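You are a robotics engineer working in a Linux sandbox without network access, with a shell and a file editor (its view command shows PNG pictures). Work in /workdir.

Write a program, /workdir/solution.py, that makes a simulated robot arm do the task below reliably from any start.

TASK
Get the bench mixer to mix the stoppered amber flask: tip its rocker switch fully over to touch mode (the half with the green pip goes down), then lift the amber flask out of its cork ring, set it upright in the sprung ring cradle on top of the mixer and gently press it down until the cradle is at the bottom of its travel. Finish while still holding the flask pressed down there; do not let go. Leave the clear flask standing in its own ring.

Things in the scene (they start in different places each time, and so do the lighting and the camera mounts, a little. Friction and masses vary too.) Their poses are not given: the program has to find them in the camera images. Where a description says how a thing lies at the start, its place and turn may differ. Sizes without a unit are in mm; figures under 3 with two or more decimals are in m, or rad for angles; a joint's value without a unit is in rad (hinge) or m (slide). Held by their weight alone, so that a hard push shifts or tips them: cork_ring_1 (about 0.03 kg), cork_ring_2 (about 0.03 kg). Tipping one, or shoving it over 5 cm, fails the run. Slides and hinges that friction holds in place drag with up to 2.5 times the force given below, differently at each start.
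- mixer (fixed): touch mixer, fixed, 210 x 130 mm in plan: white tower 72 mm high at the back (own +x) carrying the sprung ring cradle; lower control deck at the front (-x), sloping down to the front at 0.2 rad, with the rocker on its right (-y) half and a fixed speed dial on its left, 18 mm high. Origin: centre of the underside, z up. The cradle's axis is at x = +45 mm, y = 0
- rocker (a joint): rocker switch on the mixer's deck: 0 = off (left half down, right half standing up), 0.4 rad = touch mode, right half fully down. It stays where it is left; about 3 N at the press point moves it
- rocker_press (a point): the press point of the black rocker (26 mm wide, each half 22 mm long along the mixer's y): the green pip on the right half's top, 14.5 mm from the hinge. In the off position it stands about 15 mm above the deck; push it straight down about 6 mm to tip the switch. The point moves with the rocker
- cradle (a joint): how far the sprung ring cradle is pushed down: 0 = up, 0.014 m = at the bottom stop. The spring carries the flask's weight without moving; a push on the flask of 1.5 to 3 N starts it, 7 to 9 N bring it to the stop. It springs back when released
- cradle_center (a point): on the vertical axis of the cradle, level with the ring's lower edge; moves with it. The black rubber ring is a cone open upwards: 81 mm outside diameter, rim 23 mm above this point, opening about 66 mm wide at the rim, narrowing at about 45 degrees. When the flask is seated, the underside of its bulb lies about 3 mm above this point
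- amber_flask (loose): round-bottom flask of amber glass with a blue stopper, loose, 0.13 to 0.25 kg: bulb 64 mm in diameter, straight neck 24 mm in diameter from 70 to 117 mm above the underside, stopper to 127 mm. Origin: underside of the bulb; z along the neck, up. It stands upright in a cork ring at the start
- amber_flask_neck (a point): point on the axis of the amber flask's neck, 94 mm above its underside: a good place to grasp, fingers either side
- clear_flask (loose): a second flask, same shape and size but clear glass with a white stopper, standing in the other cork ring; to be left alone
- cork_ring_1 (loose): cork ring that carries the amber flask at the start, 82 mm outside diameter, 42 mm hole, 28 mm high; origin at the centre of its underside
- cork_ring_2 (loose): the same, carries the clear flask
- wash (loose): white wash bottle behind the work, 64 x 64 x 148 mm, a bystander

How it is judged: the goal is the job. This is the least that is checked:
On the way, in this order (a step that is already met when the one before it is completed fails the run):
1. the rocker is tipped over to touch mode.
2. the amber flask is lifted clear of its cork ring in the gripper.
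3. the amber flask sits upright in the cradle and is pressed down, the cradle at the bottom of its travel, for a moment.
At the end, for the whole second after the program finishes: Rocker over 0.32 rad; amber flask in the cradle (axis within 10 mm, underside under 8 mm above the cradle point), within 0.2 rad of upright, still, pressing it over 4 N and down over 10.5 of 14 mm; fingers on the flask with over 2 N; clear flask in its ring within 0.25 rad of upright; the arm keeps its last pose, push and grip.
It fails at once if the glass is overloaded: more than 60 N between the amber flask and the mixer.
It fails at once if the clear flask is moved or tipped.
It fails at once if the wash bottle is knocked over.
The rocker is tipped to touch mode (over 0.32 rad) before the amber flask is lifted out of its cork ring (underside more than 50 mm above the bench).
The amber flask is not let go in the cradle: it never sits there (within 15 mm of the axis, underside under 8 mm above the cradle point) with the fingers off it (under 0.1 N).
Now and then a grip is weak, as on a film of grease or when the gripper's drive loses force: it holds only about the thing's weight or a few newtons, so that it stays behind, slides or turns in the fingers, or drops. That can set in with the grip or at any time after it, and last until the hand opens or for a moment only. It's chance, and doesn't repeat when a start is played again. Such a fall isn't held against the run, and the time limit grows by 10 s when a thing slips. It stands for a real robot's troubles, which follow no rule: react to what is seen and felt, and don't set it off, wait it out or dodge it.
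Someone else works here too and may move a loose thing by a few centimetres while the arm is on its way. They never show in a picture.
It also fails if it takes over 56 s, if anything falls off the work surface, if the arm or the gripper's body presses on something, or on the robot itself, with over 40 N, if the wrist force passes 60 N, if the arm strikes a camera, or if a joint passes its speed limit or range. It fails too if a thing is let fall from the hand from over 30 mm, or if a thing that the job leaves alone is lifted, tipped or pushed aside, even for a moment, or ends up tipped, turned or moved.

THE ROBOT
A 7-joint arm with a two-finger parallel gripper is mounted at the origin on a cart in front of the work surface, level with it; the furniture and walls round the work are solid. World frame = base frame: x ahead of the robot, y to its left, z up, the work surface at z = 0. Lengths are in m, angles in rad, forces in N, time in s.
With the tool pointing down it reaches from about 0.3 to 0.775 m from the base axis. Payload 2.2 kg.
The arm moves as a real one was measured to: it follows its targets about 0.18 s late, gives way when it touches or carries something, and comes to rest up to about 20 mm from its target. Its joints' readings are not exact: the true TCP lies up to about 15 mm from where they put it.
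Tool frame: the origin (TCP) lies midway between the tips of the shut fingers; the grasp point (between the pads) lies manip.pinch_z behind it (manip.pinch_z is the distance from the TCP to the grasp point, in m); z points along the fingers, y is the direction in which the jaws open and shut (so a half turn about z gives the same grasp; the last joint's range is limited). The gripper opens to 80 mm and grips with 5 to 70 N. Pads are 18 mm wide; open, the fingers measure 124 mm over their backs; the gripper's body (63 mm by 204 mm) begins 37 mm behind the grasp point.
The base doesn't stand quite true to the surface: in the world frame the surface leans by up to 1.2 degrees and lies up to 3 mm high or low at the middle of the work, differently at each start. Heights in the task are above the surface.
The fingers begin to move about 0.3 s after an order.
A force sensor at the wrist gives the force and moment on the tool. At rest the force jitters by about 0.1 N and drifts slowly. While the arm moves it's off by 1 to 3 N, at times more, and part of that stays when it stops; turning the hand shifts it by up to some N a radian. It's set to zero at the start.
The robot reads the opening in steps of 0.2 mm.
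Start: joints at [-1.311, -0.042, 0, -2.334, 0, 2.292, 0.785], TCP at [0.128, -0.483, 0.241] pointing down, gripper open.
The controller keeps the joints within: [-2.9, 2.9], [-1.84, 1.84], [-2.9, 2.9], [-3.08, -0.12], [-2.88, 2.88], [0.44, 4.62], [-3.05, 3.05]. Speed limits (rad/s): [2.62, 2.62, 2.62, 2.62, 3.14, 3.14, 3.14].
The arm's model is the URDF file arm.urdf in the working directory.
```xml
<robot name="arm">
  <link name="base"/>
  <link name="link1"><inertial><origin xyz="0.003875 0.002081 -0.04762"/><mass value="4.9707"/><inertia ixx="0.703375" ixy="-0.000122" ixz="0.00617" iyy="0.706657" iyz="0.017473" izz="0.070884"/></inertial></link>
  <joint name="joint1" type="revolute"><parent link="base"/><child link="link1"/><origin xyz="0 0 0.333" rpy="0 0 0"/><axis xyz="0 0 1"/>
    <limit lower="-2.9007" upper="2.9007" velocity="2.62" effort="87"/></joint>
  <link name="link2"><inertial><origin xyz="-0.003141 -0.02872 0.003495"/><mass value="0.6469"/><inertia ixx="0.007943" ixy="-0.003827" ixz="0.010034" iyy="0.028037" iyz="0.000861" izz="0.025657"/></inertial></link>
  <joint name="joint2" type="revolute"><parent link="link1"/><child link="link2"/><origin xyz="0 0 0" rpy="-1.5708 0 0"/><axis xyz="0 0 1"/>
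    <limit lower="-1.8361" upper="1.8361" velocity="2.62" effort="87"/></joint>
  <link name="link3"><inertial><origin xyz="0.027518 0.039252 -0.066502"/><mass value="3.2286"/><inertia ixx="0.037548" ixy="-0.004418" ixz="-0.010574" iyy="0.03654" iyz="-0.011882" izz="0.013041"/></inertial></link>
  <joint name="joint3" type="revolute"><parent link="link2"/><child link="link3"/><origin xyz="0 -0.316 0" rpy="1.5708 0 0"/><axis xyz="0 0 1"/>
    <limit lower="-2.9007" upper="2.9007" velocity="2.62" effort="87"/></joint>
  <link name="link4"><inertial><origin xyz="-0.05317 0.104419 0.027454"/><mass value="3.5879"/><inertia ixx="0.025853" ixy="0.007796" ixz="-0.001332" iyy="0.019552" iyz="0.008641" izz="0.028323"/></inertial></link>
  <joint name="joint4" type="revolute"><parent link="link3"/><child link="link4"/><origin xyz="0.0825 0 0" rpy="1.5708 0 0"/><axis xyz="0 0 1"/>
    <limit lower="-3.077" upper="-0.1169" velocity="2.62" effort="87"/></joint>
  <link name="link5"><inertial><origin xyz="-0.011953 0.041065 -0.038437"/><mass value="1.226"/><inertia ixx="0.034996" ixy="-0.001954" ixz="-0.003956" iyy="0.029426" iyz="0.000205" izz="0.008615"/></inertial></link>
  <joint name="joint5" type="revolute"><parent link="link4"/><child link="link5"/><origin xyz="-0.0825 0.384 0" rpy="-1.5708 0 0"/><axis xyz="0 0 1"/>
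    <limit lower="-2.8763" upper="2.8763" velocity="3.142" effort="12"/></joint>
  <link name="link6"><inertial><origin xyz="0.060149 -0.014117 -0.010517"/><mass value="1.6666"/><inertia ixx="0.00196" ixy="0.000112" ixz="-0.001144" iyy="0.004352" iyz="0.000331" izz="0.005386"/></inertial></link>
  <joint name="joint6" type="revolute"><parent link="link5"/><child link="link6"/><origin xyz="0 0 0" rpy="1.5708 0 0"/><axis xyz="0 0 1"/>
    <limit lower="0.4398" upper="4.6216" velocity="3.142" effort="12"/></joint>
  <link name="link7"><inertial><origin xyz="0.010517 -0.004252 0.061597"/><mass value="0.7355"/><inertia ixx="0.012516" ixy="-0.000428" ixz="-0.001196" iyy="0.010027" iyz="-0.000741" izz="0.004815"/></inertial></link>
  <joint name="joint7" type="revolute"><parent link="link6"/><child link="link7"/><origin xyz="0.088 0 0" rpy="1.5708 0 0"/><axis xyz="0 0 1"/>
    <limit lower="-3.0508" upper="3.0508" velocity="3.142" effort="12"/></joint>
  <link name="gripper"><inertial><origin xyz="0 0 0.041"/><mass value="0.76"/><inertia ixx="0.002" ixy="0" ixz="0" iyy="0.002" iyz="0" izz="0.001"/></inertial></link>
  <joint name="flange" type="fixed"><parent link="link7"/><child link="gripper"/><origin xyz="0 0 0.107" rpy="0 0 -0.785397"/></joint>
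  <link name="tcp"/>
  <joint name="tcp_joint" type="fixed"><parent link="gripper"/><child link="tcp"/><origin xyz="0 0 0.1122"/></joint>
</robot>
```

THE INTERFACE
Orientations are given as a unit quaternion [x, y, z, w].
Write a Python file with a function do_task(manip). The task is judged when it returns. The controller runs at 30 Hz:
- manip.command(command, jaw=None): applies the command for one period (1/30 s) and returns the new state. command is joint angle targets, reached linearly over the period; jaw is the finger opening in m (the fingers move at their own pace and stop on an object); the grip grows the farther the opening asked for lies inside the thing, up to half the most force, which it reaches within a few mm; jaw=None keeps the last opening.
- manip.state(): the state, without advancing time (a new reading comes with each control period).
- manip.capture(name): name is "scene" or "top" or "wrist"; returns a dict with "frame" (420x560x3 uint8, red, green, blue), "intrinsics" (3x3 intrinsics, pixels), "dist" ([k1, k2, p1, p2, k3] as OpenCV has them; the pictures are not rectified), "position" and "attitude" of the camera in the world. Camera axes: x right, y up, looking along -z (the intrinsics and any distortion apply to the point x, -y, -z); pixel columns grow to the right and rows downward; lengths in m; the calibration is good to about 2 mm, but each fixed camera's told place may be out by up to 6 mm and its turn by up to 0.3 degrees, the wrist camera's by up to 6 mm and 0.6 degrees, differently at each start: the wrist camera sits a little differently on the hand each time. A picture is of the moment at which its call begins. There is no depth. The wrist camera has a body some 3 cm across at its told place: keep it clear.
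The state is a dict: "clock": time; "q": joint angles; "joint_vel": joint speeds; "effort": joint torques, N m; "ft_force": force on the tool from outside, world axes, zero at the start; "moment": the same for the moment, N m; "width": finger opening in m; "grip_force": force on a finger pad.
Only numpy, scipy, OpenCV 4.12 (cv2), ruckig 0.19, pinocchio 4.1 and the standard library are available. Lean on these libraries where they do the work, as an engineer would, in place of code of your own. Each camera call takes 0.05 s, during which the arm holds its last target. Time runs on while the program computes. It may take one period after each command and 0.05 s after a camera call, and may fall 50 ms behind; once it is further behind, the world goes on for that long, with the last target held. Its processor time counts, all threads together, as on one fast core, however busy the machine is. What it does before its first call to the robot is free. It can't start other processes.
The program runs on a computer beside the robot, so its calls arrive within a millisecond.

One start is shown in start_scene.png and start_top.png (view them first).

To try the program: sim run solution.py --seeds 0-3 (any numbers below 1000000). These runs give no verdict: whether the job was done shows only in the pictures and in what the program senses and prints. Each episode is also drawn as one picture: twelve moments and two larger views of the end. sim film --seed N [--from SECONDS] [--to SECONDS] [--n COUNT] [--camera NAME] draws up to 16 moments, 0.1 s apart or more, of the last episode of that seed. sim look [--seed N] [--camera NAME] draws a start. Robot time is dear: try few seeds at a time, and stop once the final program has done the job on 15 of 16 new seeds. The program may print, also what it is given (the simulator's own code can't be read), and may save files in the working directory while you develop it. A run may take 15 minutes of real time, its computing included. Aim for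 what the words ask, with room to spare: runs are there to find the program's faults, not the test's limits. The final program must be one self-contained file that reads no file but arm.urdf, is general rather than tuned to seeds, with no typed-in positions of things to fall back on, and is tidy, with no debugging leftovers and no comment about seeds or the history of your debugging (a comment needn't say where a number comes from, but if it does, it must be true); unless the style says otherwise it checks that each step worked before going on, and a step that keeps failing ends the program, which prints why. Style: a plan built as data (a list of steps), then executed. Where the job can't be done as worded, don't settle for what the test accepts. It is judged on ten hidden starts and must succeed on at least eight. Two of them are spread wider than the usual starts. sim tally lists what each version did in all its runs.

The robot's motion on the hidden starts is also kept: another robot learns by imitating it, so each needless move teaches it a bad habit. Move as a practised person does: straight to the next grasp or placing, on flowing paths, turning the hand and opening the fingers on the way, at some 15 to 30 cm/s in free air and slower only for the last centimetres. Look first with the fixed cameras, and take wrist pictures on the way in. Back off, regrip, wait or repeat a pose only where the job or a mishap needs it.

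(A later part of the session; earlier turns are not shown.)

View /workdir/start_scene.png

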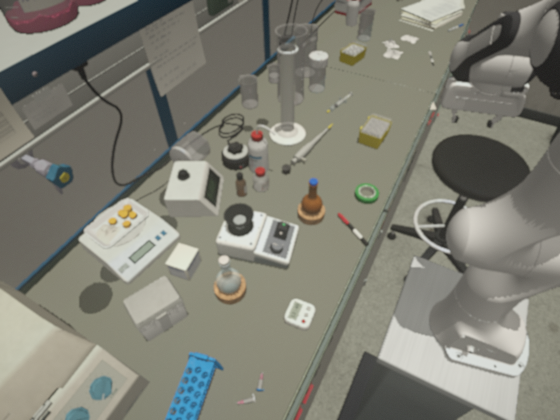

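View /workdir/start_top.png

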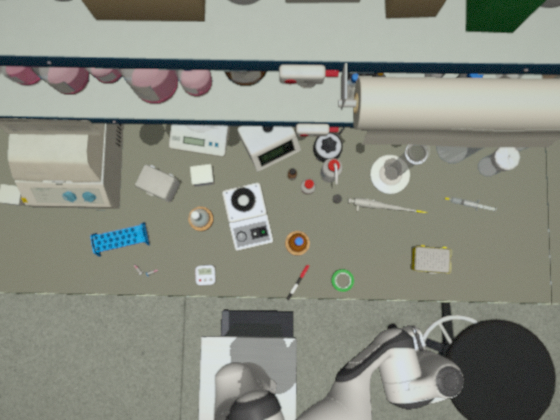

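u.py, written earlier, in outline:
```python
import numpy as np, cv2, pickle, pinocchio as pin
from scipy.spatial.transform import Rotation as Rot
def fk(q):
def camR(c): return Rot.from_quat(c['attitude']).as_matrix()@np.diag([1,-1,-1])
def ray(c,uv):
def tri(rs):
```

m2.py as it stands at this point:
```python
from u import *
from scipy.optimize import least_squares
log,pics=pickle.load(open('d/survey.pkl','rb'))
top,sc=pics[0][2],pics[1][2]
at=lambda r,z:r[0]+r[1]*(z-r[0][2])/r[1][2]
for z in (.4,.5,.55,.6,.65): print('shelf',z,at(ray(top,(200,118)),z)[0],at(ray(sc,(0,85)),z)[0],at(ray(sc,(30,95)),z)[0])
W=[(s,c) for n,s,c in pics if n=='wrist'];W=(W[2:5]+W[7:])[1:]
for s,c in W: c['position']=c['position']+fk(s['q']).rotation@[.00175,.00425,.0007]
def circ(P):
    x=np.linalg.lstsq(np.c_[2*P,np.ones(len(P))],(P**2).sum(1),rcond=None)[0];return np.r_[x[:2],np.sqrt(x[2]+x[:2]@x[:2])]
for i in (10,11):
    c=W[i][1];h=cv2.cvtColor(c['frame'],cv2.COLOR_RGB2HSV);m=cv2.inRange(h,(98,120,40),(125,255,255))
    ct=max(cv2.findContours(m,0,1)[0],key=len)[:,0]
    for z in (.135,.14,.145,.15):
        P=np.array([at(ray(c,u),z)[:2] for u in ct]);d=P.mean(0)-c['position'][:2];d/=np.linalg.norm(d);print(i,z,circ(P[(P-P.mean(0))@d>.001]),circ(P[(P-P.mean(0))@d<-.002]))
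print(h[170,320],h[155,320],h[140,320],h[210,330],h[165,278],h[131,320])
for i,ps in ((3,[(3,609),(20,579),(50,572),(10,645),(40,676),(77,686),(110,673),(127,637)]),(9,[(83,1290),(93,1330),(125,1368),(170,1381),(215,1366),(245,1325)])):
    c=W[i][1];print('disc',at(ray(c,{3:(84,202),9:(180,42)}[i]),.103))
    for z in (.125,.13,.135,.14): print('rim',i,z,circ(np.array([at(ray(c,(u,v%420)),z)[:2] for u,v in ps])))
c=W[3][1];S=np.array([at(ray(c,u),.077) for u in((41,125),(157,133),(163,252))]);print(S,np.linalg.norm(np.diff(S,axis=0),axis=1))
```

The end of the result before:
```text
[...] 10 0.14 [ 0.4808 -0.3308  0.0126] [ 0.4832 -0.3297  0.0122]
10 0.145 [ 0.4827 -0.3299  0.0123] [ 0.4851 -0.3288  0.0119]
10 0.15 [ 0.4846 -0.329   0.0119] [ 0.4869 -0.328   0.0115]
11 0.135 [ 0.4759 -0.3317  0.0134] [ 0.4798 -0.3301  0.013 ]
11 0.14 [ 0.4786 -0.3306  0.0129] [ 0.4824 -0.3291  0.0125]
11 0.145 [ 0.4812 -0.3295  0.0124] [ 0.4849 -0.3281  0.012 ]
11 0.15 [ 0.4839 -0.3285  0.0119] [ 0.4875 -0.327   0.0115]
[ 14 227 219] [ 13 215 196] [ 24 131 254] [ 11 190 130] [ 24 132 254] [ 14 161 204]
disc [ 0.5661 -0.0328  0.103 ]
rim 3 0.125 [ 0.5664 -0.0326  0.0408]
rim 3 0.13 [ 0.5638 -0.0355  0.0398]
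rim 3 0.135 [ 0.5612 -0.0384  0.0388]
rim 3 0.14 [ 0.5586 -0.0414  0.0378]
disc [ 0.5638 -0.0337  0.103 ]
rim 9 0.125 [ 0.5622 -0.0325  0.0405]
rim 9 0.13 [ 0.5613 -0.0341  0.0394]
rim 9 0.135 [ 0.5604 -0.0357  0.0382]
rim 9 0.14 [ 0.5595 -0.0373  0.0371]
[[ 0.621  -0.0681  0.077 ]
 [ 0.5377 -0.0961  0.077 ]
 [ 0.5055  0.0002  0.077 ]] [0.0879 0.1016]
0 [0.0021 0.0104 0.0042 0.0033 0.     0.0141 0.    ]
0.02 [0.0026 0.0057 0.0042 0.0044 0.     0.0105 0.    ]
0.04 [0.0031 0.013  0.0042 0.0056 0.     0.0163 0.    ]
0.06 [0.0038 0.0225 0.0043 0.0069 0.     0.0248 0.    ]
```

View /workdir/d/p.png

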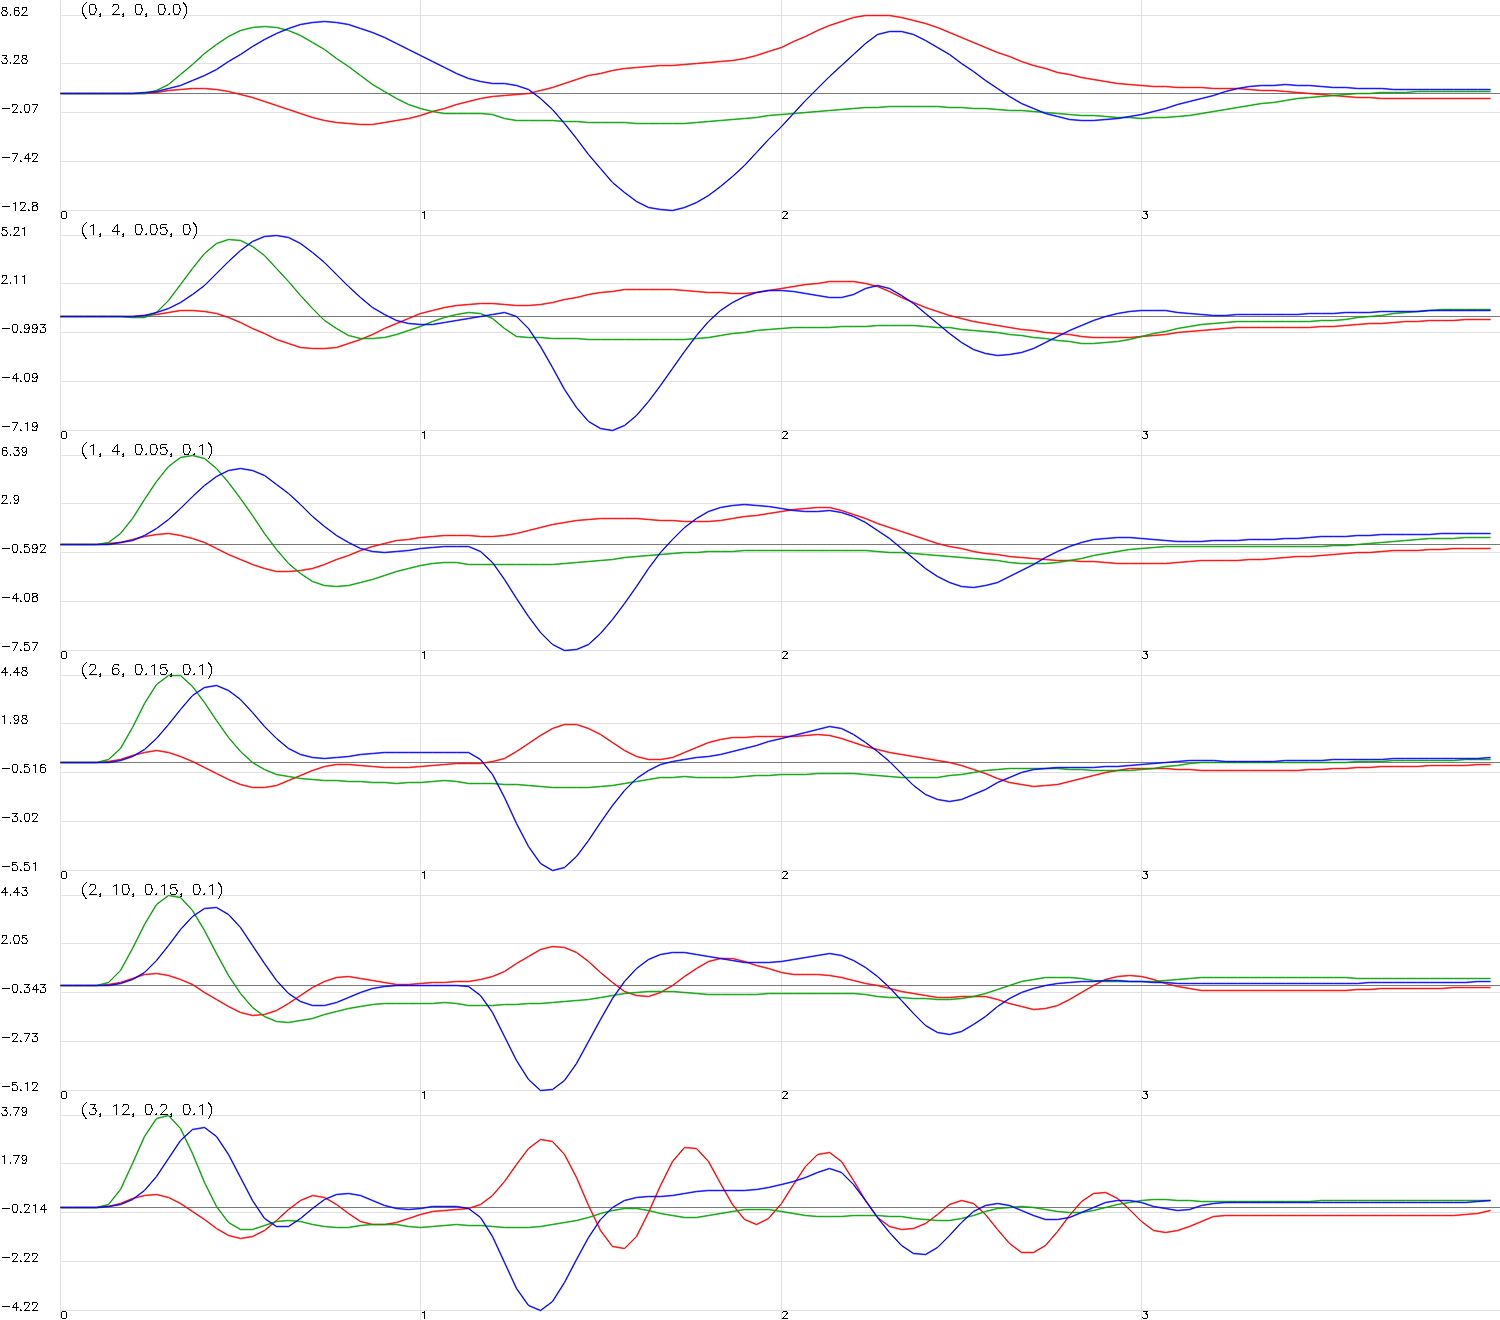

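```bash
cd /workdir; cat > solution.py <<'E'
"""Tip the mixer's rocker to touch mode, then hold the amber flask pressed down in its cradle.

The fixed cameras find things roughly. Wrist pictures taken on the way in place them in the
frame of the arm's own joint readings, so that the error of those readings drops out.
The job is the list PLAN at the end of the file; do_task executes it.
"""
from collections import Counter, deque, namedtuple

import cv2
import numpy as np
import pinocchio as pin
import ruckig
from numpy.linalg import norm
from scipy.optimize import least_squares
from scipy.spatial.transform import Rotation

cv2.setNumThreads(1)

PERIOD = 1 / 30
UP = np.array([0.0, 0.0, 1.0])

# The mixer, in its own frame.
CRADLE = np.array([0.045, 0.0, 0.0985])
RIM_HEIGHT, RIM_RADIUS, CRADLE_TRAVEL = 0.023, 0.0405, 0.014
DECK_SLOPE = 0.2
# Its round marks: place with the rocker off, shift when it is tipped over, radius, look.
Mark = namedtuple("Mark", "place shift radius look")
MARKS = [
    Mark((-0.0681, -0.0393, 0.0655), (0.0010, -0.0012, -0.0053), 0.0035, "green"),
    Mark((-0.0673, -0.0115, 0.0605), (-0.0010, -0.0012, 0.0053), 0.0032, "pale"),
    Mark(CRADLE, (0, 0, 0), 0.016, "pale"),
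] + [Mark((x, y, 0.073), (0, 0, 0), 0.0035, "dark") for x in (-0.001, 0.085) for y in (-0.05, 0.05)]
PIP = np.array(MARKS[0].place)

# The flasks; heights are from the underside of the bulb.
BULB_RADIUS, STOPPER_RADIUS, NECK_WIDTH = 0.032, 0.0117, 0.024
FLASK_HEIGHT, GRASP_HEIGHT = 0.127, 0.100
CORK_RADIUS, CORK_HEIGHT = 0.041, 0.028
STANDING_TOP = 0.020 + FLASK_HEIGHT

# The dark outline of a finger pad as the wrist camera sees it (tool frame, y from the pad's face).
PAD_EDGES = 1e-3 * np.array([
    [(8.5, 0.0, -4.9), (8.5, 9.3, -4.9)],
    [(8.5, 9.3, -4.9), (8.5, 9.2, -19.1)],
    [(8.3, 8.1, -19.3), (-8.3, 8.0, -19.9)],
    [(-8.3, 8.0, -19.9), (-8.3, 0.0, -19.9)],
])

TRAVEL_SPEED, TOUCH_SPEED = 0.28, 0.03
ROCKER_PUSH, CRADLE_PUSH = 12.0, 15.0
JAW_OPEN, JAW_SHUT = 0.07, 0.0


class StepFailed(Exception):
    """A step's check did not hold."""


def turn_about_z(angle):
    return pin.exp3(angle * UP)


def hand_rotation(turn):
    """Tool orientation for turn = (lean about x, lean about y, heading); zero points down."""
    return pin.exp3(np.r_[turn[:2], 0.0]) @ turn_about_z(turn[2]) @ np.diag([1.0, -1.0, -1.0])


# ---------------------------------------------------------------- motion

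class Glide:
    """A group of coordinates moving jerk-limited to a goal that may change at any time."""

    def __init__(self, start, speed, acceleration):
        size = len(start)
        self.now, self.goal, self.speed = np.array(start), np.array(start), speed
        self.planner, self.path = ruckig.Ruckig(size), ruckig.Trajectory(size)
        self.input = ruckig.InputParameter(size)
        self.input.max_acceleration = [acceleration] * size
        self.input.max_jerk = [8 * acceleration] * size
        self.input.synchronization = ruckig.Synchronization.Phase

    def advance(self, time):
        gap = np.abs(self.goal - self.now) + 1e-6
        self.input.max_velocity = [self.speed * gap.max() / norm(gap)] * len(gap)
        self.input.current_position, self.input.target_position = list(self.now), list(self.goal)
        self.planner.calculate(self.input, self.path)
        motion = np.round(self.path.at_time(min(time, self.path.duration)), 8)
        self.now = motion[0]
        self.input.current_velocity, self.input.current_acceleration = motion[1:].tolist()


class Arm:
    """Leads the TCP along smooth paths, with feedback against the joints' friction and sag."""

    LAG = 0.19
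    GAIN = np.array([1.0, 1.0, 1.0, 1.0, 0.7, 0.7, 0.7])
    DAMPING = np.array([0.05, 0.05, 0.05, 0.05, 0.0, 0.0, 0.0])
    TRIM_RATE, TRIM_LIMIT = 4.0, 0.08

    def __init__(self, manip):
        self.model = pin.buildModelFromUrdf("arm.urdf")
        self.data, self.tcp = self.model.createData(), self.model.getFrameId("tcp")
        self.manip, self.jaw = manip, None
        self.forces = deque(maxlen=10)
        self.read(manip.state())
        self.q, self.trim = np.array(self.state["q"]), np.zeros(7)
        self.sent = deque([(self.clock, self.q)], maxlen=15)
        heading = np.arctan2(self.pose.rotation[1, 0], self.pose.rotation[0, 0])
        self.across = Glide(self.place[:2], TRAVEL_SPEED, 0.7)
        self.height = Glide(self.place[2:], TRAVEL_SPEED, 0.9)
        self.turn = Glide([0.0, 0.0, heading], 1.3, 3.0)

    def read(self, state):
        self.state, self.clock = state, state["clock"]
        self.pose = self.forward(np.array(state["q"]))
        self.place = self.pose.translation.copy()
        self.forces.append(state["ft_force"][2])

    def upward_force(self, readings=3):
        return np.median(list(self.forces)[-readings:])

    def forward(self, q):
        pin.framesForwardKinematics(self.model, self.data, q)
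        return self.data.oMf[self.tcp].copy()

    def jacobian(self, q):
        return pin.computeFrameJacobian(self.model, self.data, q, self.tcp, pin.LOCAL_WORLD_ALIGNED)

    def inverse(self, place, rotation):
        """Joint angles near the last ones, with joint 3 (the elbow's swing) left alone."""
        q = self.q
        for _ in range(3):
            pose = self.forward(q)
            error = np.r_[place - pose.translation, pin.log3(rotation @ pose.rotation.T)]
            jacobian = self.jacobian(q) * [1, 1, 0, 1, 1, 1, 1]
            step = jacobian.T @ np.linalg.solve(jacobian @ jacobian.T + 1e-4 * np.eye(6), error)
            q = self.within_range(q + step)
        return q

    def within_range(self, q):
        return np.clip(q, self.model.lowerPositionLimit + 0.05, self.model.upperPositionLimit - 0.05)

    def aim(self, across=None, height=None, turn=None, speed=TRAVEL_SPEED):
        """Set new goals; speed is that of the change of height."""
        if across is not None:
            self.across.goal = np.array(across[:2])
        if height is not None:
            self.height.goal, self.height.speed = np.array([height]), speed
        if turn is not None:
            self.turn.goal = np.array(turn)

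    def due(self, clock):
        """Where the joints should be at this time, given the arm's lag."""
        times, angles = zip(*self.sent)
        return np.array([np.interp(clock - self.LAG, times, joint) for joint in np.transpose(angles)])

    def tick(self, pressing=False):
        """Move on for one period. While pressing, the arm is left springy in height."""
        elapsed = min(self.clock + PERIOD - self.sent[-1][0], 3 * PERIOD)
        for glide in (self.across, self.height, self.turn):
            glide.advance(elapsed)
        self.q = self.inverse(np.r_[self.across.now, self.height.now], hand_rotation(self.turn.now))
        self.sent.append((self.clock + PERIOD, self.q))
        due = self.due(self.clock)
        error = drift = due - self.state["q"]
        rate_error = (self.due(self.clock + PERIOD) - due) / PERIOD - self.state["joint_vel"]
        if pressing:
            jacobian = self.jacobian(self.q)
            drift = np.linalg.pinv(jacobian) @ (jacobian @ error * [1, 1, 0, 1, 1, 1])
        self.trim = np.clip(self.trim + self.TRIM_RATE * elapsed * drift, -self.TRIM_LIMIT, self.TRIM_LIMIT)
        target = self.q + self.trim + self.GAIN * error + self.DAMPING * rate_error
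        self.read(self.manip.command(self.within_range(target), self.jaw))


# ---------------------------------------------------------------- vision

class Picture:
    """A camera frame with its geometry; shift corrects the camera's told place."""

    def __init__(self, shot, shift=0.0):
        self.frame = shot["frame"]
        self.intrinsics, self.dist = np.array(shot["intrinsics"]), np.array(shot["dist"])
        self.origin = np.array(shot["position"]) + shift
        self.rotation = Rotation.from_quat(shot["attitude"]).as_matrix() @ np.diag([1.0, -1.0, -1.0])

    def pixels(self, points):
        local = (np.reshape(points, (-1, 3)) - self.origin) @ self.rotation
        pixels = cv2.projectPoints(local, np.zeros(3), np.zeros(3), self.intrinsics, self.dist)[0]
        return pixels.reshape(*np.shape(points)[:-1], 2)

    def rays(self, pixels):
        flat = cv2.undistortPoints(np.reshape(pixels, (-1, 1, 2)).astype(float), self.intrinsics, self.dist)
        rays = np.c_[flat[:, 0], np.ones(len(flat))] @ self.rotation.T
        return rays / norm(rays, axis=1, keepdims=True)

    def on_level(self, pixels, height):
        rays = self.rays(pixels)
        return self.origin + rays * (height - self.origin[2]) / rays[:, 2:]

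    def plan_view(self, centre, cells, step):
        """The level plane through centre, +-cells wide, with x along the columns and y down the rows."""
        corner = centre - self.origin - [cells * step, cells * step, 0]
        to_camera = self.rotation.T @ np.c_[[step, 0, 0], [0, step, 0], corner]
        maps = cv2.initUndistortRectifyMap(self.intrinsics, self.dist, np.linalg.inv(to_camera), np.eye(3),
                                           (2 * cells + 1,) * 2, cv2.CV_32FC1)
        return cv2.remap(self.frame, *maps, cv2.INTER_LINEAR, borderMode=cv2.BORDER_REPLICATE)

    def shows(self, points):
        pixels = self.pixels(points)
        ahead = (np.asarray(points) - self.origin) @ self.rotation[:, 2] > 0
        return np.all(ahead) and np.all((pixels > 1) & (pixels < np.array(self.frame.shape[1::-1]) - 2))

    def outlines(self, low, high, least_area):
        """Outlines of the patches whose hue, saturation and value lie between low and high."""
        mask = cv2.inRange(cv2.cvtColor(self.frame, cv2.COLOR_RGB2HSV), low, high)
        contours = cv2.findContours(mask, cv2.RETR_EXTERNAL, cv2.CHAIN_APPROX_NONE)[0]
        return [contour[:, 0] for contour in contours if cv2.contourArea(contour) >= least_area]


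def tone(image, look):
    """How strongly each pixel has the given look, on a log scale so that the lighting matters little."""
    red, green, blue = cv2.split(np.log(image.astype(np.float32) + 20))
    return {"pale": red, "dark": -red, "green": green - np.maximum(red, blue),
            "blue": blue - red, "orange": red - blue}[look]


def match_round(picture, centre, reach, step, look, bands):
    """Score the level plane round centre for concentric bands [(outer radius, tone), ...].

    The last band is the surround. Returns the scores (-1 to 1) and their places.
    """
    half, cells = round(bands[-1][0] / step), round(reach / step)
    radius = step * np.hypot(*np.mgrid[-half:half + 1, -half:half + 1])
    template = np.full(radius.shape, bands[-1][1], np.float32)
    for outer, value in bands[-2::-1]:
        template += (value - template) * np.clip((outer - radius) / (2 * step) + 0.5, 0, 1)
    view = tone(picture.plan_view(centre, cells + half, step), look)
    scores = cv2.matchTemplate(view, template, cv2.TM_CCOEFF_NORMED)
    contrast = cv2.matchTemplate(view, template, cv2.TM_CCOEFF) / (template.var() * template.size)
    y, x = step * np.mgrid[-cells:cells + 1, -cells:cells + 1]
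    return (scores * np.clip(contrast / 0.2, 0, 1)).ravel(), centre + np.c_[x.ravel(), y.ravel(), 0 * x.ravel()]


def peak(scores, places, least):
    """The middle of the highest peak, or None if it scores under least."""
    best = scores.argmax()
    if scores[best] < least:
        return None
    top = np.flatnonzero(scores > 0.85 * scores[best])
    top = top[norm(places[top] - places[best], axis=1) < 0.008]
    return np.average(places[top], axis=0, weights=scores[top] - 0.85 * scores[best])


def match_bench(picture, height, look, bands):
    """match_round over the part of the bench that the arm can reach."""
    scores, places = match_round(picture, np.array([0.5, 0.0, height]), 0.6, 0.004, look, bands)
    return scores * (places[:, 0] > 0.2) * (norm(places[:, :2], axis=1) < 0.8), places


def find_mixer(picture):
    """The mixer's pose: a black ring with a green pip at the right distance from it."""
    scores, places = match_bench(picture, CRADLE[2] + RIM_HEIGHT / 2, "dark", [(0.016, 0), (RIM_RADIUS, 1), (0.048, 0)])
    spoke = (CRADLE - PIP)[:2]
    while (ring := peak(scores, places, 0.55)) is not None:
        greens, spots = match_round(picture, np.r_[ring[:2], PIP[2]], 0.14, 0.002, "green", [(0.005, 1), (0.012, 0)])
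        pip = peak(greens * (abs(norm((spots - ring)[:, :2], axis=1) - norm(spoke)) < 0.012), spots, 0.55)
        if pip is not None:
            rotation = turn_about_z(np.arctan2(*(ring - pip)[1::-1]) - np.arctan2(*spoke[::-1]))
            return pin.SE3(rotation, np.r_[ring[:2], CRADLE[2]] - rotation @ CRADLE)
        scores[norm(places - ring, axis=1) < RIM_RADIUS] = 0
    return None


def find_amber(picture):
    """The top of the standing amber flask: a blue spot straight above an orange ball."""
    blues, places = match_bench(picture, STANDING_TOP, "blue", [(STOPPER_RADIUS, 1), (0.024, 0)])
    bulbs, _ = match_bench(picture, 0.05, "orange", [(0.036, 1), (0.06, 0)])
    return peak(blues * (bulbs > 0.2), places, 0.55)


def find_other_ring(picture, amber):
    """The cork ring that the amber flask does not stand in."""
    scores, places = match_bench(picture, CORK_HEIGHT, "orange", [(0.03, 0), (CORK_RADIUS, 1), (0.052, 0)])
    return peak(scores * (norm((places - amber)[:, :2], axis=1) > 1.8 * CORK_RADIUS), places, 0.45)


def measure_mount(picture, hand, width):
    """How far the wrist camera sits from its told place (tool frame), from where it sees the pads."""
    points, normals = [], []
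    for side in (-1, 1):
        for edge in PAD_EDGES:
            ends = ((edge + [0, width / 2, 0]) * [1, side, 1]) @ hand.rotation.T + hand.translation
            along = np.diff(picture.pixels(ends), axis=0)[0]
            points += list(np.linspace(*ends, 8)[1:-1])
            normals += [side * np.array([along[1], -along[0]]) / norm(along)] * 6
    light, normals, mount = tone(picture.frame, "pale"), np.float32(normals), np.zeros(3)
    for step, cells, gap in ((0.001, 8, 3.0), (0.00025, 5, 1.0)):
        trials = mount + step * (np.indices((2 * cells + 1,) * 3).reshape(3, -1).T - cells)
        pixels = np.float32(picture.pixels(np.array(points) - (trials @ hand.rotation.T)[:, None]))
        smooth = cv2.GaussianBlur(light, (0, 0), 0.7 * gap)
        outside, inside = (cv2.remap(smooth, pixels + way * normals, None, cv2.INTER_LINEAR) for way in (gap, -gap))
        mount = trials[np.tanh(outside - inside).mean(axis=1).argmax()]
    return mount


def fit_mixer(picture, guess, doubt):
    """Refine the mixer's pose, known to about doubt, from its marks in a wrist picture.

    Returns the pose and the rocker's state (0 off, 1 over; None if not shown), or None.
    """
    seen = {}
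    for index, mark in enumerate(MARKS):
        expected = guess.act(np.array(mark.place))
        if picture.shows(expected):
            bands = [(mark.radius, 1), (1.5 * mark.radius, 0)]
            spot = peak(*match_round(picture, expected, 0.006 + 2 * doubt, 0.0006, mark.look, bands), 0.75)
            if spot is not None and picture.shows(spot + mark.radius * np.r_[np.eye(3), -np.eye(3)]):
                seen[index] = picture.pixels(spot)

    def pose_of(x):
        rotation = pin.exp3(x[3:6]) @ guess.rotation
        return pin.SE3(rotation, guess.act(PIP) + x[:3] - rotation @ PIP)

    def misfit(x):
        pose = pose_of(x)
        points = [pose.act(MARKS[i].place + x[6] * np.array(MARKS[i].shift)) for i in seen]
        priors = np.r_[x[:3] / doubt, x[3:6] / (4 * doubt), pose.rotation[:2, 2] / 0.02, (x[6] - 0.5) / 2]
        return np.r_[(picture.pixels(points) - list(seen.values())).ravel(), 0.5 * priors]

    while len(seen) >= 3:
        fit = least_squares(misfit, np.zeros(7), method="lm", xtol=1e-4, ftol=1e-4)
        errors = norm(fit.fun[:2 * len(seen)].reshape(-1, 2), axis=1)
        if norm(fit.fun) < 3.5:
            return pose_of(fit.x), fit.x[6] if len(seen) >= 4 and {0, 1} <= set(seen) else None
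        del seen[list(seen)[errors.argmax()]]
    return None


def fit_stopper(picture, guess):
    """The middle of the upright stopper's top, from the place and size of its far edge in a wrist picture."""
    found = []
    for outline in picture.outlines((98, 120, 35), (125, 255, 255), 200):
        edge = picture.on_level(outline, guess[2])
        if not picture.shows(edge):
            continue
        middle = edge.mean(axis=0)
        far = edge[(edge - middle) @ (middle - picture.origin) > 0, :2]
        x, y, rest = np.linalg.lstsq(np.c_[2 * far, np.ones(len(far))], (far ** 2).sum(axis=1), rcond=None)[0]
        scale = STOPPER_RADIUS / np.sqrt(rest + x * x + y * y)
        top = picture.origin + scale * ([x, y, guess[2]] - picture.origin)
        if abs(top[2] - guess[2]) < 0.035 and norm(top - guess) < 0.12:
            found.append(top)
    return min(found, key=lambda top: norm(top - guess), default=None)


# ---------------------------------------------------------------- the job

class Job:
    """What is known of the scene, and the steps that act on it."""

    LOOK_INTERVAL = 0.25

    def __init__(self, manip):
        self.arm, self.manip = Arm(manip), manip
        self.mount, self.looked_at = np.zeros(3), -np.inf
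        self.mixer, self.mixer_placed, self.rocker = None, False, None
        self.stopper, self.stopper_placed = None, False
        self.clear_flask = None

    def wrist_picture(self):
        self.looked_at = self.arm.clock
        return self.picture("wrist", self.arm.pose.rotation @ self.mount)

    def picture(self, camera, shift=0.0):
        picture = Picture(self.manip.capture(camera), shift)
        self.arm.read(self.manip.state())
        return picture

    def watch_mixer(self, picture):
        fit = fit_mixer(picture, self.mixer, 0.003 if self.mixer_placed else 0.012)
        if fit is not None:
            self.mixer, self.rocker = fit
            self.mixer_placed = True

    def watch_stopper(self, picture):
        top = fit_stopper(picture, self.stopper)
        if top is not None:
            self.stopper, self.stopper_placed = top, True

    def swoop(self, target, placed, hover, funnel, watch, end_speed):
        arm = self.arm
        deadline = arm.clock + 7
        while arm.clock < deadline:
            goal = target()
            above, off = arm.height.now[0] - goal[2], norm(arm.across.now - goal[:2])
            if above < 0.001:
                return
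            if placed() and off < funnel(above):
                arm.aim(goal, goal[2] - 0.1 * end_speed, speed=min(TRAVEL_SPEED, TOUCH_SPEED + 3 * above))
            else:
                arm.aim(goal, hover)
            if off < 0.2 and arm.clock - self.looked_at > self.LOOK_INTERVAL:
                watch(self.wrist_picture())
            arm.tick()
        raise StepFailed("the wrist camera does not show it where it was")

    def press(self, push, lowest):
        arm = self.arm
        free, deadline = arm.upward_force(10), arm.clock + 5
        heights = deque(maxlen=5)
        while arm.clock < deadline and arm.place[2] > lowest:
            lack = push - (arm.upward_force() - free)
            heights.append(arm.place[2])
            if lack < 1 and np.ptp(heights) < 0.0004:
                return
            arm.aim(height=arm.height.now[0] - 0.01 * np.sign(lack), speed=np.clip(0.003 * abs(lack), 0.002, TOUCH_SPEED))
            arm.tick(pressing=True)
        raise StepFailed("no firm stop was felt")

    def rise(self, height, until):
        self.arm.aim(height=height)
        while self.arm.height.now[0] < min(until, height - 0.001):
            self.arm.tick()

    def rocker_turn(self):
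        """The hand's turn for the rocker: square to the deck, and clear of the cradle and the flasks."""
        lean = -DECK_SLOPE * self.mixer.rotation[:2, 1]
        facing = np.arctan2(self.mixer.rotation[1, 0], self.mixer.rotation[0, 0])
        rim = [self.mixer.act(CRADLE + turn_about_z(a) @ [RIM_RADIUS, 0, RIM_HEIGHT]) for a in np.arange(0, 6.28, 0.2)]
        necks = [np.r_[flask[:2], z] for flask in (self.stopper, self.clear_flask) for z in (0.1, 0.125, STANDING_TOP)]

        def gap(points, heading):
            local = (points - self.mixer.act(PIP - 0.006 * UP)) @ hand_rotation(np.r_[lean, heading])
            body = norm(np.maximum(abs(local - [0, 0, -0.096]) - [0.032, 0.102, 0.05], 0), axis=1)
            return min(body.min(), norm(local - self.camera, axis=1).min() - 0.02)

        def merit(heading):
            return (2 * min(gap(rim, heading), 0.02) + min(gap(necks, heading), 0.06) - 0.01 * abs(heading - facing))

        return np.r_[lean, max(facing + np.linspace(-1.0, 1.0, 21), key=merit)]

    def survey(self):
        top = self.picture("top")
        self.mixer, self.stopper = find_mixer(top), find_amber(top)
        if self.mixer is None or self.stopper is None:
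            raise StepFailed("the mixer or the amber flask is not to be seen")
        self.clear_flask = find_other_ring(top, self.stopper)
        if self.clear_flask is None:
            raise StepFailed("the clear flask is not to be seen")
        wrist = self.picture("wrist")
        self.mount = measure_mount(wrist, self.arm.pose, min(self.arm.state["width"], 0.08))
        self.camera = self.arm.pose.actInv(wrist.origin) + self.mount

    def reach_rocker(self):
        self.arm.jaw = JAW_SHUT
        self.arm.aim(turn=self.rocker_turn())
        self.swoop(lambda: self.mixer.act(PIP + [0, -0.003, 0.008]), lambda: self.mixer_placed, STANDING_TOP + 0.06,
                   lambda above: 0.004 + 4 * above ** 2, self.watch_mixer, TOUCH_SPEED)

    def tip_rocker(self):
        self.press(ROCKER_PUSH, self.mixer.act(PIP)[2] - 0.02)
        self.rise(STANDING_TOP + 0.055, STANDING_TOP - 0.01)
        self.rocker = None
        self.watch_mixer(self.wrist_picture())

    def reach_flask(self):
        arm = self.arm
        arm.jaw = JAW_OPEN
        arm.aim(turn=[0, 0, arm.turn.goal[2]])
        depth = FLASK_HEIGHT - GRASP_HEIGHT + self.manip.pinch_z
        self.swoop(lambda: self.stopper - depth * UP, lambda: self.stopper_placed, STANDING_TOP + 0.055,
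                   lambda above: 0.006 + 0.5 * max(above - depth, 0), self.watch_stopper, 0)

    def grip_flask(self):
        arm = self.arm
        arm.jaw = JAW_SHUT
        deadline = arm.clock + 2
        while arm.state["grip_force"] < 20 and arm.clock < deadline:
            arm.tick()

    def lift_flask(self):
        self.wrist_picture()
        self.hang = GRASP_HEIGHT - self.manip.pinch_z
        self.hover = self.mixer.act(CRADLE)[2] + RIM_HEIGHT + 0.02 + self.hang
        self.rise(self.hover, self.hover - 0.05)

    def carry_flask(self):
        self.swoop(lambda: self.mixer.act(CRADLE) + (self.hang + 0.01) * UP, lambda: True, self.hover,
                   lambda above: 0.004 + 0.5 * above, self.watch_mixer, TOUCH_SPEED)

    def press_flask(self):
        self.press(CRADLE_PUSH, self.mixer.act(CRADLE)[2] + self.hang - 0.03)
        self.wrist_picture()


def do_task(manip):
    job = Job(manip)
    for step in (job.survey, job.reach_rocker, job.tip_rocker, job.reach_flask, job.grip_flask, job.lift_flask, job.carry_flask, job.press_flask):
        step()
E
cat > wrap.txt <<'E'

import pickle as _pk, time as _tm
_real=do_task
class _Rec:
    def __init__(s,m): s.m=m;s.pinch_z=m.pinch_z;s.log=[];s.pics=[];s.ev=[]
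    def state(s): return s.m.state()
    def command(s,q,jaw=None):
        st=s.m.command(q,jaw);s.log.append((np.array(q),st));return st
    def capture(s,n):
        st=s.m.state();c=s.m.capture(n);s.pics.append((n,st,c));return c
def do_task(m):
    np.set_printoptions(precision=4,suppress=True,linewidth=170)
    r=_Rec(m);G=globals();keep={}
    def ev(*a): r.ev.append('%.2f '%m.state()['clock']+' '.join(map(str,a)))
    for n in ('fit_mixer','fit_stopper','fit_bulb','find_mixer','find_amber','find_other_ring','measure_mount'):
        if n in G:
            def w(*a,_f=G[n],_n=n):
                t=_tm.process_time();o=_f(*a);p=o
                if _n=='fit_mixer' and o: p=(o[0].act(PIP),o[0].act(CRADLE),pin.log3(o[0].rotation),o[1])
                if _n=='find_mixer' and o is not None: p=(o.act(PIP),o.act(CRADLE),pin.log3(o.rotation))
                ev(_n,p,'%dms'%((_tm.process_time()-t)*1e3));return o
            keep[n]=G[n];G[n]=w
    import sys
    last=[None];tk=Arm.tick;seq=[]
    def tick(s,*a,**k):
        f=sys._getframe(1)
        while f.f_back.f_code.co_name!='do_task': f=f.f_back
        n=f.f_code.co_name
        if n!=last[0]: last[0]=n;ev('==',n,s.place,s.turn.goal);seq.append('%s@%.1f'%(n,s.clock))
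        tk(s,*a,**k)
    Arm.tick=tick
    try: _real(r)
    finally:
        G.update(keep);Arm.tick=tk;ev('end')
        if r.log:
            for i in range(30): r.command(r.log[-1][0])
        r.capture('wrist');r.capture('scene')
        k=int(r.pics[0][2]['position'][0]*1e7)%100000
        _pk.dump((r.log,r.pics,r.ev),open('d/run_%d.pkl'%k,'wb'));print('log',k,*seq)
E
cat > go.sh <<'E'
cat solution.py wrap.txt > dev.py; sim run dev.py --seeds $1
E
cat > show.py <<'E'
from u import *
import sys
log,pics,ev=pickle.load(open('d/run_%s.pkl'%sys.argv[1],'rb'));t0=float(sys.argv[2]) if len(sys.argv)>2 else 0;t1=float(sys.argv[3]) if len(sys.argv)>3 else 99
print('\n'.join(e.replace('array','').replace('np.float64','') for e in ev if t0<=float(e.split()[0])<=t1))
log=[l for l in log if t0<=l[1]['clock']<=t1]
t=np.array([s['clock'] for q,s in log]);P=np.array([fk(s['q']).translation for _,s in log]);Pc=np.array([fk(q).translation for q,_ in log])
plot('d/p.png',t,[('z',np.c_[P[:,2],Pc[:,2]]),('v',np.gradient(P,t,axis=0)),('cmd-act mm',(Pc-P)*1e3),('F',[s['ft_force'] for _,s in log]),('grip,width',[(s['grip_force'],s['width']*1e3) for _,s in log])])
W=[cv2.putText(cv2.resize(c['frame'][...,::-1],(336,252),interpolation=cv2.INTER_AREA),'%.2f'%s['clock'],(5,20),0,.6,(0,0,255),2) for n,s,c in pics if t0<=s['clock']<=t1][:35]
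W+=[W[0]*0]*(-len(W)%5);cv2.imwrite('d/w.png',np.vstack([np.hstack(W[i:i+5]) for i in range(0,len(W),5)]))
E
cat > t1.py <<'E'
from u import *
import solution as S,glob,time
log,pics=pickle.load(open('d/survey.pkl','rb'));c=dict(pics[0][2]);O=[]
pk=S.peak;sc=[]
def peak(s,p,l):
    b=s.argmax();sc.append((round(float(s[b]),2),round(float(s[np.linalg.norm(p-p[b],axis=1)>.04].max()),2)));return pk(s,p,l)
S.peak=peak
for i in range(2,46):
    im=cv2.imread('d/top_%d.png'%i);c['frame']=im[...,::-1].copy();p=S.Picture(c);t=time.time();sc.clear()
    m=S.find_mixer(p);a=S.find_amber(p);o=S.find_other_ring(p,a);print(i,m.translation[:2],'%.2f'%pin.log3(m.rotation)[2],m.actInv(a)[:2],m.actInv(o)[:2],sc,'%.2f'%(time.time()-t))
S.peak=pk
p=S.Picture(pics[0][2]);m=S.find_mixer(p);a=S.find_amber(p);t=time.time();mt=S.measure_mount(S.Picture(pics[2][2]),fk(pics[2][1]['q']),.08);print(mt,time.time()-t)
for n,s,c in pics:
    if n=='wrist':
        p=S.Picture(c,fk(s['q']).rotation@mt);t=time.time();f=S.fit_mixer(p,m,.012);print(f and (f[0].act(S.PIP),pin.log3(f[0].rotation),f[1]),S.fit_stopper(p,a),'%.3f'%(time.time()-t))
E
python3 t1.py
```

```text
2 [0.536  0.0503] -0.28 [ 0.0203 -0.2539] [-0.1753  0.1465] [(0.88, 0.61), (0.91, 0.05), (0.88, 0.26), (0.8, 0.32)] 0.04
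3 [0.522  0.0566] 0.05 [-0.1025 -0.2541] [-0.04    0.1519] [(0.9, 0.53), (0.9, 0.09), (0.88, 0.29), (0.83, 0.33)] 0.04
4 [ 0.4995 -0.0591] -0.28 [-0.2612  0.2754] [ 0.0083 -0.2908] [(0.91, 0.65), (0.9, 0.21), (0.74, 0.22), (0.81, 0.3)] 0.04
5 [ 0.5019 -0.029 ] -0.15 [-0.01   -0.1491] [-0.0394  0.2094] [(0.89, 0.68), (0.87, 0.07), (0.88, 0.26), (0.82, 0.31)] 0.04
6 [ 0.4954 -0.0074] -0.12 [ 0.0289 -0.2773] [-0.1235  0.2505] [(0.94, 0.6), (0.92, 0.04), (0.87, 0.17), (0.82, 0.26)] 0.04
7 [ 0.5635 -0.0088] -0.19 [-0.1973  0.1513] [-0.1235 -0.1447] [(0.92, 0.51), (0.88, 0.25), (0.83, 0.28), (0.7, 0.34)] 0.04
8 [0.5327 0.01  ] 0.20 [-0.1092  0.1339] [-0.1756 -0.2145] [(0.91, 0.66), (0.9, 0.04), (0.85, 0.26), (0.78, 0.37)] 0.04
9 [ 0.5551 -0.0267] 0.17 [-0.0962  0.228 ] [-0.0946 -0.1399] [(0.9, 0.68), (0.87, 0.28), (0.77, 0.25), (0.91, 0.31)] 0.04
10 [0.5045 0.0125] -0.23 [-0.1145  0.2544] [ 0.0288 -0.2871] [(0.9, 0.54), (0.92, 0.03), (0.82, 0.28), (0.88, 0.34)] 0.04
11 [0.5579 0.0385] -0.36 [-0.1997  0.1376] [-0.0671 -0.2721] [(0.89, 0.67), (0.87, 0.2), (0.81, 0.31), (0.88, 0.46)] 0.04
12 [ 0.5535 -0.0056] -0.27 [-0.0643  0.1638] [ 0.0102 -0.2582] [(0.88, 0.58), (0.88, 0.22), (0.77, 0.26), (0.9, 0.32)] 0.04
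13 [0.5779 0.0226] -0.16 [-0.09  -0.222] [-0.2072  0.1005] [(0.92, 0.52), (0.92, 0.06), (0.93, 0.27), (0.86, 0.29)] 0.04
14 [ 0.4648 -0.0287] 0.26 [-0.0584 -0.1802] [-0.0219  0.2121] [(0.87, 0.51), (0.91, 0.03), (0.86, 0.26), (0.83, 0.38)] 0.04
15 [0.545  0.0004] -0.32 [-0.196   0.2166] [-0.0237 -0.2118] [(0.92, 0.54), (0.95, 0.03), (0.85, 0.19), (0.91, 0.25)] 0.04
16 [ 0.4837 -0.1197] -0.12 [-0.0249  0.2507] [-0.0257 -0.1379] [(0.91, 0.64), (0.92, 0.19), (0.82, 0.27), (0.9, 0.33)] 0.04
17 [ 0.5279 -0.0157] -0.09 [-0.1311  0.2314] [-0.0979 -0.1479] [(0.95, 0.67), (0.9, 0.04), (0.84, 0.24), (0.72, 0.23)] 0.04
18 [ 0.5421 -0.0506] -0.30 [ 0.0439 -0.1819] [-0.0462  0.1905] [(0.88, 0.45), (0.91, 0.24), (0.85, 0.26), (0.83, 0.37)] 0.04
19 [0.5357 0.0495] -0.30 [-0.0897  0.1837] [ 0.0379 -0.4075] [(0.89, 0.47), (0.94, 0.04), (0.85, 0.27), (0.83, 0.33)] 0.04
20 [0.4724 0.0385] 0.03 [-0.0242 -0.3558] [-0.0588  0.1528] [(0.88, 0.65), (0.9, 0.11), (0.87, 0.23), (0.81, 0.29)] 0.04
21 [ 0.5332 -0.0289] -0.31 [ 0.0404 -0.1579] [-0.1464  0.2821] [(0.91, 0.57), (0.93, 0.18), (0.94, 0.25), (0.75, 0.33)] 0.04
22 [0.5273 0.003 ] 0.08 [-0.1101 -0.1423] [0.0036 0.2165] [(0.89, 0.66), (0.88, 0.05), (0.9, 0.25), (0.79, 0.34)] 0.04
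23 [0.5826 0.0377] -0.33 [ 0.0296 -0.1773] [-0.2297  0.0992] [(0.88, 0.58), (0.9, 0.17), (0.87, 0.28), (0.85, 0.35)] 0.04
24 [ 0.5012 -0.0956] -0.01 [-0.0898  0.2413] [-0.0537 -0.2254] [(0.92, 0.7), (0.88, 0.2), (0.81, 0.22), (0.89, 0.3)] 0.04
25 [0.5304 0.0025] -0.13 [-0.0575 -0.2717] [-0.1427  0.1673] [(0.92, 0.59), (0.93, 0.02), (0.91, 0.28), (0.87, 0.33)] 0.04
26 [ 0.4862 -0.0581] 0.13 [0.0849 0.2241] [ 0.0164 -0.1551] [(0.89, 0.47), (0.92, 0.07), (0.8, 0.19), (0.88, 0.28)] 0.04
27 [ 0.5102 -0.0482] -0.15 [-0.029   0.3214] [-0.0591 -0.1933] [(0.9, 0.56), (0.89, 0.19), (0.76, 0.28), (0.87, 0.32)] 0.03
28 [0.5178 0.0224] -0.32 [ 0.0578 -0.3727] [-0.1735  0.1682] [(0.9, 0.66), (0.9, 0.03), (0.78, 0.27), (0.8, 0.34)] 0.04
29 [ 0.4604 -0.0128] -0.17 [-0.0179  0.1705] [ 0.005  -0.2471] [(0.89, 0.48), (0.89, 0.08), (0.82, 0.28), (0.9, 0.35)] 0.04
30 [ 0.4831 -0.0942] 0.04 [-0.0585  0.2626] [ 0.0048 -0.1988] [(0.91, 0.57), (0.93, 0.08), (0.86, 0.26), (0.89, 0.33)] 0.04
31 [0.5593 0.0001] -0.04 [-0.0987  0.1913] [-0.0402 -0.2549] [(0.89, 0.65), (0.92, 0.17), (0.8, 0.28), (0.86, 0.33)] 0.03
32 [ 0.4699 -0.0262] -0.14 [-0.0944  0.1891] [-0.0006 -0.2276] [(0.9, 0.67), (0.86, 0.04), (0.8, 0.27), (0.91, 0.33)] 0.04
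33 [ 0.5385 -0.0017] -0.17 [-0.0977 -0.1914] [-0.0529  0.1426] [(0.89, 0.65), (0.9, 0.2), (0.89, 0.35), (0.84, 0.32)] 0.04
34 [0.5224 0.0068] 0.13 [-0.0452 -0.2934] [-0.0056  0.2594] [(0.94, 0.58), (0.94, 0.02), (0.88, 0.17), (0.76, 0.26)] 0.03
35 [ 0.4624 -0.0561] 0.27 [0.0139 0.2292] [-0.1141 -0.2998] [(0.93, 0.51), (0.93, 0.03), (0.9, 0.17), (0.83, 0.3)] 0.04
36 [ 0.4495 -0.1163] -0.07 [0.0079 0.3558] [-0.0229 -0.2403] [(0.93, 0.67), (0.92, 0.15), (0.81, 0.21), (0.82, 0.27)] 0.04
37 [ 0.4724 -0.0968] 0.10 [-0.1073 -0.2696] [-0.0515  0.3537] [(0.92, 0.63), (0.89, 0.2), (0.8, 0.26), (0.78, 0.33)] 0.04
38 [0.4977 0.0018] 0.07 [-0.1005  0.1631] [-0.0718 -0.2274] [(0.93, 0.53), (0.91, 0.02), (0.84, 0.2), (0.88, 0.28)] 0.04
39 [0.5515 0.0048] -0.14 [-0.0649  0.2495] [-0.0567 -0.2447] [(0.88, 0.63), (0.92, 0.03), (0.76, 0.21), (0.91, 0.3)] 0.04
40 [ 0.5088 -0.0651] -0.35 [ 0.0525 -0.2075] [-0.1708  0.2097] [(0.93, 0.61), (0.95, 0.16), (0.89, 0.17), (0.81, 0.33)] 0.04
41 [0.525  0.0004] 0.20 [-0.1455 -0.1364] [0.0641 0.1913] [(0.91, 0.76), (0.93, 0.03), (0.92, 0.37), (0.77, 0.25)] 0.04
42 [0.4546 0.0423] 0.09 [ 0.0324 -0.2038] [0.0419 0.2114] [(0.88, 0.62), (0.92, 0.03), (0.92, 0.18), (0.79, 0.28)] 0.04
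43 [ 0.4748 -0.0857] 0.23 [0.0069 0.2859] [-0.0831 -0.1987] [(0.9, 0.47), (0.91, 0.02), (0.78, 0.29), (0.86, 0.34)] 0.04
44 [ 0.5421 -0.0573] 0.32 [0.0026 0.2466] [-0.1886 -0.2367] [(0.89, 0.55), (0.92, 0.15), (0.79, 0.27), (0.81, 0.33)] 0.04
45 [ 0.4482 -0.0079] 0.21 [0.0216 0.1754] [ 0.0189 -0.1898] [(0.9, 0.67), (0.87, 0.08), (0.85, 0.28), (0.89, 0.32)] 0.04
[0.0018 0.0043 0.0008] 0.10694265365600586
None None 0.001
None None 0.001
None None 0.001
None None 0.002
(array([ 0.4676, -0.1086,  0.0711]), array([ 0.0026, -0.0026,  0.3193]), None) None 0.006
(array([ 0.4688, -0.1086,  0.0727]), array([ 0.0005, -0.0005,  0.3203]), np.float64(-0.06448865407677486)) None 0.007
(array([ 0.4688, -0.1086,  0.0726]), array([ 0.002 , -0.0021,  0.3198]), np.float64(-0.07542870179316224)) None 0.006
(array([ 0.4688, -0.1086,  0.0726]), array([ 0.0018, -0.0019,  0.3197]), np.float64(-0.07411133550251503)) None 0.006
(array([ 0.4695, -0.108 ,  0.0735]), array([-0.0121, -0.006 ,  0.3201]), np.float64(0.014773991669943453)) None 0.009
(array([ 0.469 , -0.1095,  0.0726]), array([-0.0083, -0.0054,  0.3206]), np.float64(-0.05540844020406564)) None 0.008
(array([ 0.4683, -0.1066,  0.0716]), array([ 0.0015, -0.003 ,  0.3225]), np.float64(-0.09771306238559277)) None 0.007
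(array([ 0.468 , -0.1058,  0.0716]), array([ 0.002 , -0.0005,  0.3232]), np.float64(-0.054581588547482046)) None 0.006
(array([ 0.4676, -0.1061,  0.0711]), array([ 0.0026, -0.003 ,  0.3244]), np.float64(-0.06476976113281996)) None 0.007
(array([ 0.4681, -0.1057,  0.0716]), array([ 0.002 , -0.0023,  0.3224]), np.float64(-0.061713811644684854)) None 0.007
(array([ 0.4684, -0.1081,  0.0719]), array([-0.0109, -0.0157,  0.3204]), np.float64(-0.04248740015609756)) None 0.008
None [ 0.4855 -0.3286  0.1524] 0.002
None [ 0.4855 -0.3278  0.1528] 0.001
```

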